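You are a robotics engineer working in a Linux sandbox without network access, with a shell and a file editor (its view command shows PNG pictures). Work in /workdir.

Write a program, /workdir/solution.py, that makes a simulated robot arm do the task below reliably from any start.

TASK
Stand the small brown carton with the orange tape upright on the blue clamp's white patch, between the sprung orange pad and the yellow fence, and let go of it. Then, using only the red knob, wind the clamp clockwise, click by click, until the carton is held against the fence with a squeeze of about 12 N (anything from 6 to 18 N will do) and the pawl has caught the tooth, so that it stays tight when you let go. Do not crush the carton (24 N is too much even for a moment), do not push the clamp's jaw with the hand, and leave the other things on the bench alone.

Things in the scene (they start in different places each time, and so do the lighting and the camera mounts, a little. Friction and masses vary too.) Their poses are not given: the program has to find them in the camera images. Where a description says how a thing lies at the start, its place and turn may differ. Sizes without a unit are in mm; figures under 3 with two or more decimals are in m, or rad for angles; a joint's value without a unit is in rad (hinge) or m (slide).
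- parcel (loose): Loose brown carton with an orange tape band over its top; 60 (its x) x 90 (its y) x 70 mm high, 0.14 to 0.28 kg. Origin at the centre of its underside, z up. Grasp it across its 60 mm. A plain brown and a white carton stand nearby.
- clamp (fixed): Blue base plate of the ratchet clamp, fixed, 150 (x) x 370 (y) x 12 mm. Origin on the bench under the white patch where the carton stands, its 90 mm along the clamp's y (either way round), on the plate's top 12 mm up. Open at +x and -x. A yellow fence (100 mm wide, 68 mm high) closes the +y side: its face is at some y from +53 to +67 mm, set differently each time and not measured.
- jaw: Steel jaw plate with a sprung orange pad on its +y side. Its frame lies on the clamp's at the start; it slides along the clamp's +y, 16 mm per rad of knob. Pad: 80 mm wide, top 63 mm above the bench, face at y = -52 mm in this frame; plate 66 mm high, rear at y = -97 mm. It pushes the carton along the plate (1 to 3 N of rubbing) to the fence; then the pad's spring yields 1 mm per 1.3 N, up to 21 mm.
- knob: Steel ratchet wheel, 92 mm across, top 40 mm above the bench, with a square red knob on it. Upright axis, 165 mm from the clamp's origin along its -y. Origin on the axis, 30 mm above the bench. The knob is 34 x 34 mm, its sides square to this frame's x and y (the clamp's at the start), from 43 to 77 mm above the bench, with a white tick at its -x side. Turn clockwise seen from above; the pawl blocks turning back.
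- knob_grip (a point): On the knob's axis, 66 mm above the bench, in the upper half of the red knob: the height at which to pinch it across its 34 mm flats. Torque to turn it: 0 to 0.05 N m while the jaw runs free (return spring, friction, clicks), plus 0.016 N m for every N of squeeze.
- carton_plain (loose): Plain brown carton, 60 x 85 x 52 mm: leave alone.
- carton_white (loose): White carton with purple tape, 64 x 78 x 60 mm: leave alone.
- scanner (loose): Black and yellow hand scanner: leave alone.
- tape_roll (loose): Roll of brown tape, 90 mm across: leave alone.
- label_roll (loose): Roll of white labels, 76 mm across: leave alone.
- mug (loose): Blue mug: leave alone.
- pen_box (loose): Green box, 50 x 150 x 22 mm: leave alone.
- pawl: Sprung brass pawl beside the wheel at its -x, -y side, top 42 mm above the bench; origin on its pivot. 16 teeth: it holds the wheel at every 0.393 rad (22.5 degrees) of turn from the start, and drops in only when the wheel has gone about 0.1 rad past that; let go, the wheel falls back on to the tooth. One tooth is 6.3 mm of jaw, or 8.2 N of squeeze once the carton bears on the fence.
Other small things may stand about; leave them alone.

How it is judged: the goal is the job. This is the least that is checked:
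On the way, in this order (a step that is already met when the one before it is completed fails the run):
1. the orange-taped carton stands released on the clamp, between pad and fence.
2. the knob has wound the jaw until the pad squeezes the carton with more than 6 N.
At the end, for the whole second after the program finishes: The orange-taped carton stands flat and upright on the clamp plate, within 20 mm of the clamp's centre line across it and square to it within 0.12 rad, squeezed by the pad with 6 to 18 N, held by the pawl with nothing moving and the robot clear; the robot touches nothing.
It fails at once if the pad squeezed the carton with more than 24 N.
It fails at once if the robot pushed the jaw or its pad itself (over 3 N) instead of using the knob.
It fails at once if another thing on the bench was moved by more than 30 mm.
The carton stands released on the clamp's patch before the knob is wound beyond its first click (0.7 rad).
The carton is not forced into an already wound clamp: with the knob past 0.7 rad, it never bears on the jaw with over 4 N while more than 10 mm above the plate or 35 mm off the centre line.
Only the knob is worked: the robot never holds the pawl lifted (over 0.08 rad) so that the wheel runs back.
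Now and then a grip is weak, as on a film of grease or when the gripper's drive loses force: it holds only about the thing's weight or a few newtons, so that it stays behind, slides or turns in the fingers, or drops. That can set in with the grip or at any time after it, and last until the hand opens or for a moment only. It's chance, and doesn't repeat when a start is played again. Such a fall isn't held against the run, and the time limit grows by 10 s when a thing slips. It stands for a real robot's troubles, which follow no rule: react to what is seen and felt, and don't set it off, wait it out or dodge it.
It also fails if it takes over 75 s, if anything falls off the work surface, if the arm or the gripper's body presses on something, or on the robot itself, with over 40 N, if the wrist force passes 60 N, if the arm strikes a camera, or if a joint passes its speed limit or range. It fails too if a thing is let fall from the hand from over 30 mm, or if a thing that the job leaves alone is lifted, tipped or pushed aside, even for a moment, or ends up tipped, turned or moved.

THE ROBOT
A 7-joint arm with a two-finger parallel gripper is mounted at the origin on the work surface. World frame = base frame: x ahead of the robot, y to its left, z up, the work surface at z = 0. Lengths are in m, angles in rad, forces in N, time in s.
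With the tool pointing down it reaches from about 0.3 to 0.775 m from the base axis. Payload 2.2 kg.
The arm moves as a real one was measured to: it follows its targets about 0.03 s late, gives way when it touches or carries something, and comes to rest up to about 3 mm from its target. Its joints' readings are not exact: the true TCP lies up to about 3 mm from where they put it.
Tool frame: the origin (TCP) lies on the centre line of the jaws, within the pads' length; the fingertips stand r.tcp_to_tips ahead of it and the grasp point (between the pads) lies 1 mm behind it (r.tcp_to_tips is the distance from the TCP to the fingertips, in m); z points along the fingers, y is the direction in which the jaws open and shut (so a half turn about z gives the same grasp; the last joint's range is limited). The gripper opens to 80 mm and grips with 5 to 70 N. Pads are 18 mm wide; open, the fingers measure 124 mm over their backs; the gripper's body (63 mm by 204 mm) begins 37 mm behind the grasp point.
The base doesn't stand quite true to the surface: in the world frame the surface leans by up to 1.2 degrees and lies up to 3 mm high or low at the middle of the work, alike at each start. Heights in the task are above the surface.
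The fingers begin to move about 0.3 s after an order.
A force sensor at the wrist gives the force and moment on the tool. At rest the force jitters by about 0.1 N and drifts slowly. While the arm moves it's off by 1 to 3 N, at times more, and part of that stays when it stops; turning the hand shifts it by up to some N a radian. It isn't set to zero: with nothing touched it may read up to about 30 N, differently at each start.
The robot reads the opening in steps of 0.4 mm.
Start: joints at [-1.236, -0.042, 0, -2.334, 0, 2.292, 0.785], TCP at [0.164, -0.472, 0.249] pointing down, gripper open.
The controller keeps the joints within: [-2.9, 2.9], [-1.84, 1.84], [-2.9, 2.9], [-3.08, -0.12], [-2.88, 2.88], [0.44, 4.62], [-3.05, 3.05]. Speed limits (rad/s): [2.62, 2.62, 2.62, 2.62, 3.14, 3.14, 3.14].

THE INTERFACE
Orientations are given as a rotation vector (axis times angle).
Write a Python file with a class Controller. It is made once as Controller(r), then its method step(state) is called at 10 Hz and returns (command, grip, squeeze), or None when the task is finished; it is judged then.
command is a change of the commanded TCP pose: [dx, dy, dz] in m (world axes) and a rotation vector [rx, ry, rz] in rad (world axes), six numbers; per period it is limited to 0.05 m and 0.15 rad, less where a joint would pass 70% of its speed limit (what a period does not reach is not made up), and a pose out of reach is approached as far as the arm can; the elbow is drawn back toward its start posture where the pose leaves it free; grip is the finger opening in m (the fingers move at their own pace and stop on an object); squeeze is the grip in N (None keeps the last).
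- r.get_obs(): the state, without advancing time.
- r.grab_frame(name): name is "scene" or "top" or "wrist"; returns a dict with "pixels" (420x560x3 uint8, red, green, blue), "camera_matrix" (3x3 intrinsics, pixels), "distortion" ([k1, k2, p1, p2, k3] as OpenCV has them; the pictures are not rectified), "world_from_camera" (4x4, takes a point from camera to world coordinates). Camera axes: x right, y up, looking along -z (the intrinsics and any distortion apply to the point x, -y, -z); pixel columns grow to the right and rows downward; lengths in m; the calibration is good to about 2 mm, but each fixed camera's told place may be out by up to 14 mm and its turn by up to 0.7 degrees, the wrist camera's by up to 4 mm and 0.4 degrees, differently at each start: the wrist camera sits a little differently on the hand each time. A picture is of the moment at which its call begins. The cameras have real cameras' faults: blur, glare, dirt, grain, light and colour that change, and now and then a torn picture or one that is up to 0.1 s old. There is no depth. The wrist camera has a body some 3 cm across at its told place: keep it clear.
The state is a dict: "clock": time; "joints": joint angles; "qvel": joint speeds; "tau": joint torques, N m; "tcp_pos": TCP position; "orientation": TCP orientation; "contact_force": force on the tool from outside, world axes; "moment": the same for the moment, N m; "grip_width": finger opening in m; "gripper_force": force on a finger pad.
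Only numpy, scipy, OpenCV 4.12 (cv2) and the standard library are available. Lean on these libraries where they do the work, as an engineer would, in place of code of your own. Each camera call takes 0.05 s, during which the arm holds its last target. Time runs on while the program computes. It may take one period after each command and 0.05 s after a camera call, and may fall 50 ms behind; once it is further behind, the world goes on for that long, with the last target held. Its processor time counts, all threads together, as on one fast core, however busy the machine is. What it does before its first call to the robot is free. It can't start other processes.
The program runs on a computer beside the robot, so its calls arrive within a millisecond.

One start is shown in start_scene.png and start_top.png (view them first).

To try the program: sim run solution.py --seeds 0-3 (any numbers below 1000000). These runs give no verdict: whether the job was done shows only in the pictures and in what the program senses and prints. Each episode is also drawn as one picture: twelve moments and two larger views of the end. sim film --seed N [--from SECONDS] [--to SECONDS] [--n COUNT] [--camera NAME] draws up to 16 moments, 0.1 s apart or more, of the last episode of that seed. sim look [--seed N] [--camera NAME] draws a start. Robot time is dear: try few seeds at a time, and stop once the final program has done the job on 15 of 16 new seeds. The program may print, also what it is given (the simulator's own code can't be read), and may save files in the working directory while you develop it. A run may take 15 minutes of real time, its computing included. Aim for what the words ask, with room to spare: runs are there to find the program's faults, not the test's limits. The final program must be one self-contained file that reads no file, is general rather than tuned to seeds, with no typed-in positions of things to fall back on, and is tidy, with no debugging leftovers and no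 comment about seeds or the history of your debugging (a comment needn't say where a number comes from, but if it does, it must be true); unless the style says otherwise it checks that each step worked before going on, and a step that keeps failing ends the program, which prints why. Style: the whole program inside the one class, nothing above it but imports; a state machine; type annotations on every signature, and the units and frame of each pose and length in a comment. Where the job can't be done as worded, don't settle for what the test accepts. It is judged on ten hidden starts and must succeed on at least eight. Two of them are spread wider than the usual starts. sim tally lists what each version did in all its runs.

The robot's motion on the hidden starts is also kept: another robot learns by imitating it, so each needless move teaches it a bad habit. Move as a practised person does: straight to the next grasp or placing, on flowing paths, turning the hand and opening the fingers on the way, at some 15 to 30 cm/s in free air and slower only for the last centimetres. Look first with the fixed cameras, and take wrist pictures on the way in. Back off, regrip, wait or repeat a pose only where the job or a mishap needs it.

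View /workdir/start_scene.png

View /workdir/start_top.png

```bash
cd /workdir; ls -la; sim --help; nproc; python3 -c "import cv2,scipy,numpy,sys;print(cv2.__version__,scipy.__version__,numpy.__version__,sys.version)"
```

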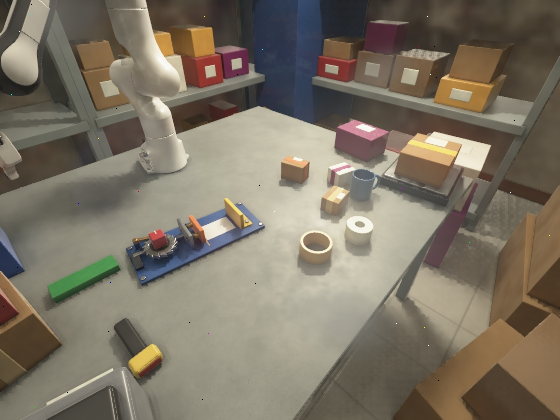

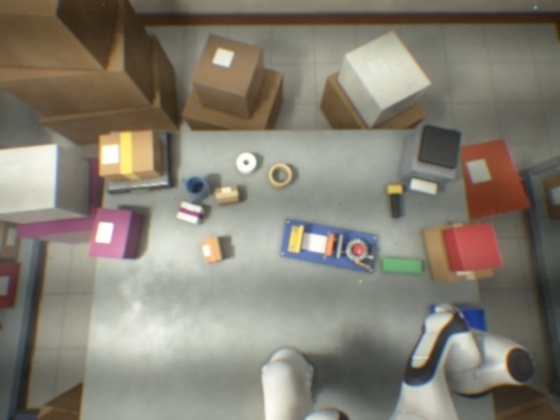

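```text
total 552
drwxr-xr-x  3 agent agent   4096 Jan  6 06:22 .
drwxr-xr-x 23 root  root    4096 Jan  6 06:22 ..
drwxr-xr-x  2 agent agent   4096 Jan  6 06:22 pics
-rw-r--r--  1 agent agent 263406 Jan  1  1970 start_scene.png
-rw-r--r--  1 agent agent 284114 Jan  1  1970 start_top.png
usage: sim [-h] {run,look,film,tally} ...

positional arguments:
  {run,look,film,tally}

options:
  -h, --help            show this help message and exit
4
4.12.0 1.16.1 2.3.5 3.13.15 (main, Aug  5 2026, 12:25:43) [GCC 15.3.0]
```

```bash
cd /workdir; for c in run look film tally; do sim $c --help; done; ls pics; python3 -c "
import cv2
a=cv2.imread('start_scene.png');b=cv2.imread('start_top.png')
a=cv2.resize(a[130:300,110:400],None,fx=5,fy=5,interpolation=cv2.INTER_CUBIC)
b=cv2.resize(b[135:290,150:440],None,fx=5,fy=5,interpolation=cv2.INTER_CUBIC)
cv2.imwrite('z.png',cv2.vconcat([a,b]))"
```

View /workdir/z.png

```text
usage: sim run [-h] [--seeds SEEDS] [--film] program

positional arguments:
  program

options:
  -h, --help     show this help message and exit
  --seeds SEEDS
  --film
usage: sim look [-h] [--seed SEED] [--camera CAMERA]

options:
  -h, --help       show this help message and exit
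  --seed SEED
  --camera CAMERA
usage: sim film [-h] [--seed SEED] [--from START] [--to STOP] [--n N]
                [--camera CAMERA]

options:
  -h, --help       show this help message and exit
  --seed SEED
  --from START
  --to STOP
  --n N
  --camera CAMERA
usage: sim tally [-h] [program]

positional arguments:
  program

options:
  -h, --help  show this help message and exit
```

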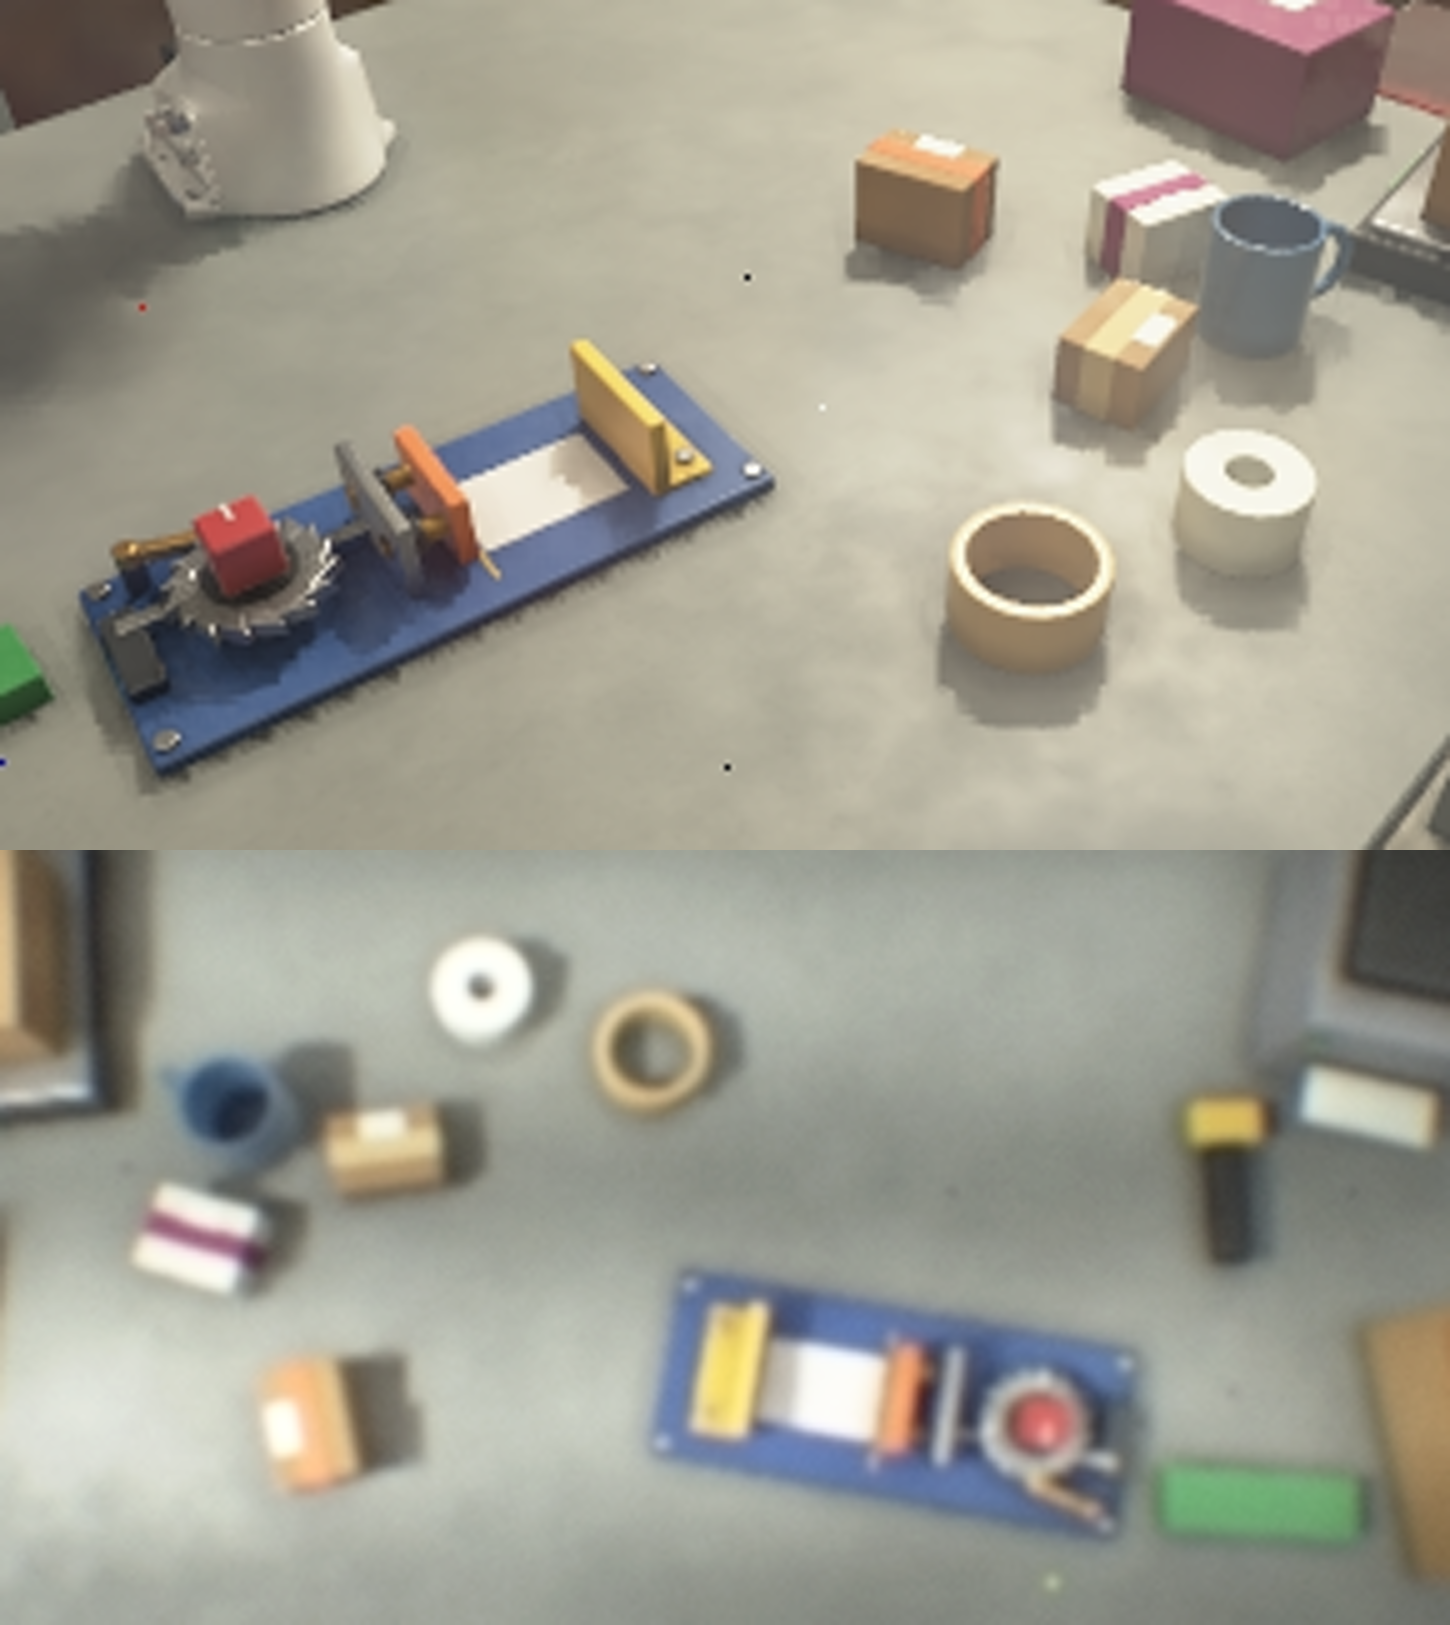

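```bash
cd /workdir; mkdir -p data; cat > snap.py <<'E'
import pickle, time, numpy as np
class Controller:
    def __init__(s,r):
        s.r=r
    def step(s,st):
        d={'st':st,'f':{n:[s.r.grab_frame(n) for _ in range(3)] for n in('scene','top','wrist')}}
        print(st, s.r.tcp_to_tips,[a for a in dir(s.r) if a[0]!='_'])
        for n in d['f']:
            print(n,{k:np.round(v,4).tolist() for k,v in d['f'][n][0].items() if k!='pixels'})
        pickle.dump(d,open('data/snap_%d.pkl'%time.time_ns(),'wb'))
        return None
E
time sim run snap.py --seeds 0-1; ls data pics
```

```text
seed 0: ran (1.75 s)
  peaks (forces smoothed over 0.04 s; joint_speed as a share of its limit): {'wrist_N': 0.05, 'joint_speed': 0.0}
  printed:
    {'clock': 0.0, 'joints': array([-1.23610203e+00, -4.18790398e-02,  1.03772040e-04, -2.33593495e+00,
            3.58967822e-05,  2.29215543e+00,  7.85419668e-01]), 'qvel': array([-0.00219334, -0.00107223, -0.00194379,  0.00028813,  0.00115876,
            0.00355668,  0.00037211]), 'tau': array([  0.07353117, -27.58862048,   0.05075571,  21.50401573,
             0.46387505,   2.55776203,   0.09553341]), 'tcp_pos': array([ 0.16405037, -0.47154203,  0.24851302]), 'orientation': array([-2.55956628e+00,  1.81966646e+00,  2.41171025e-03]), 'contact_force': array([ 2.39781621,  4.59772199, -7.70048998]), 'moment': array([ 0.14879061, -0.01058989,  0.03727181]), 'gripper_force': 0.0, 'grip_width': 0.08058} 0.008 ['Unreachable', 'get_obs', 'grab_frame', 'tcp_to_tips']
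    scene {'camera_matrix': [[290.6167, 0.0, 279.5], [0.0, 290.6167, 209.5], [0.0, 0.0, 1.0]], 'distortion': [0.0016, 0.0, 0.0, 0.0, 0.0], 'world_from_camera': [[0.7302, -0.4579, 0.507, 1.0204], [0.6832, 0.495, -0.5369, -0.4473], [-0.0051, 0.7384, 0.6743, 0.6466], [0.0, 0.0, 0.0, 1.0]]}
    top {'camera_matrix': [[303.6133, 0.0, 281.74], [0.0, 303.6133, 205.93], [0.0, 0.0, 1.0]], 'distortion': [0.0, 0.0, 0.0, 0.0, 0.0], 'world_from_camera': [[-0.013, 0.9823, -0.1871, 0.3889], [-0.9998, -0.01, 0.017, 0.0188], [0.0148, 0.1872, 0.9822, 1.1906], [0.0, 0.0, 0.0, 1.0]]}
    wrist {'camera_matrix': [[338.9313, 0.0, 288.0312], [0.0, 338.4675, 212.6938], [0.0, 0.0, 1.0]], 'distortion': [-0.0568, 0.0683, -0.0002, 0.0008, -0.0218], 'world_from_camera': [[-0.9445, 0.3071, 0.1172, 0.1773], [-0.3286, -0.8836, -0.3335, -0.5467], [0.0011, -0.3535, 0.9354, 0.3312], [0.0, 0.0, 0.0, 1.0]]}
seed 1: ran (1.75 s)
  peaks (forces smoothed over 0.04 s; joint_speed as a share of its limit): {'wrist_N': 0.05, 'joint_speed': 0.0}
  printed:
    {'clock': 0.0, 'joints': array([-1.23609968e+00, -4.18768806e-02,  1.00486454e-04, -2.33593730e+00,
            3.65623100e-05,  2.29216166e+00,  7.85415011e-01]), 'qvel': array([-0.00187643, -0.00026739,  0.00219094,  0.00216297,  0.0014308 ,
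            0.00191166,  0.000993  ]), 'tau': array([  0.07461679, -27.5805424 ,   0.05463914,  21.51363177,
             0.4710709 ,   2.56086457,   0.09540693]), 'tcp_pos': array([ 0.16405006, -0.47154233,  0.24851148]), 'orientation': array([-2.55956966e+00,  1.81966253e+00,  2.40891541e-03]), 'contact_force': array([ 0.68167085, -4.39090038, -1.98588479]), 'moment': array([ 0.01533983, -0.0137205 ,  0.01180719]), 'gripper_force': 0.0, 'grip_width': 0.08058} 0.008 ['Unreachable', 'get_obs', 'grab_frame', 'tcp_to_tips']
    scene {'camera_matrix': [[290.6167, 0.0, 279.5], [0.0, 290.6167, 209.5], [0.0, 0.0, 1.0]], 'distortion': [0.0016, 0.0, 0.0, 0.0, 0.0], 'world_from_camera': [[0.7434, -0.4306, 0.5118, 1.0267], [0.6688, 0.475, -0.5719, -0.467], [0.0032, 0.7675, 0.6411, 0.6009], [0.0, 0.0, 0.0, 1.0]]}
    top {'camera_matrix': [[303.6133, 0.0, 281.74], [0.0, 303.6133, 205.93], [0.0, 0.0, 1.0]], 'distortion': [0.0, 0.0, 0.0, 0.0, 0.0], 'world_from_camera': [[-0.0195, 0.9804, -0.1959, 0.3615], [-0.9998, -0.0184, 0.0076, 0.0326], [0.0038, 0.196, 0.9806, 1.2051], [0.0, 0.0, 0.0, 1.0]]}
    wrist {'camera_matrix': [[338.9313, 0.0, 288.0312], [0.0, 338.4675, 212.6938], [0.0, 0.0, 1.0]], 'distortion': [-0.0568, 0.0683, -0.0002, 0.0008, -0.0218], 'world_from_camera': [[-0.9445, 0.3071, 0.1172, 0.1773], [-0.3286, -0.8836, -0.3335, -0.5467], [0.0011, -0.3535, 0.9354, 0.3312], [0.0, 0.0, 0.0, 1.0]]}
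2 run
data:
snap_1799216584731379520.pkl
snap_1799216586079800251.pkl

pics:

real	0m17.066s
user	0m0.079s
sys	0m0.020s
```

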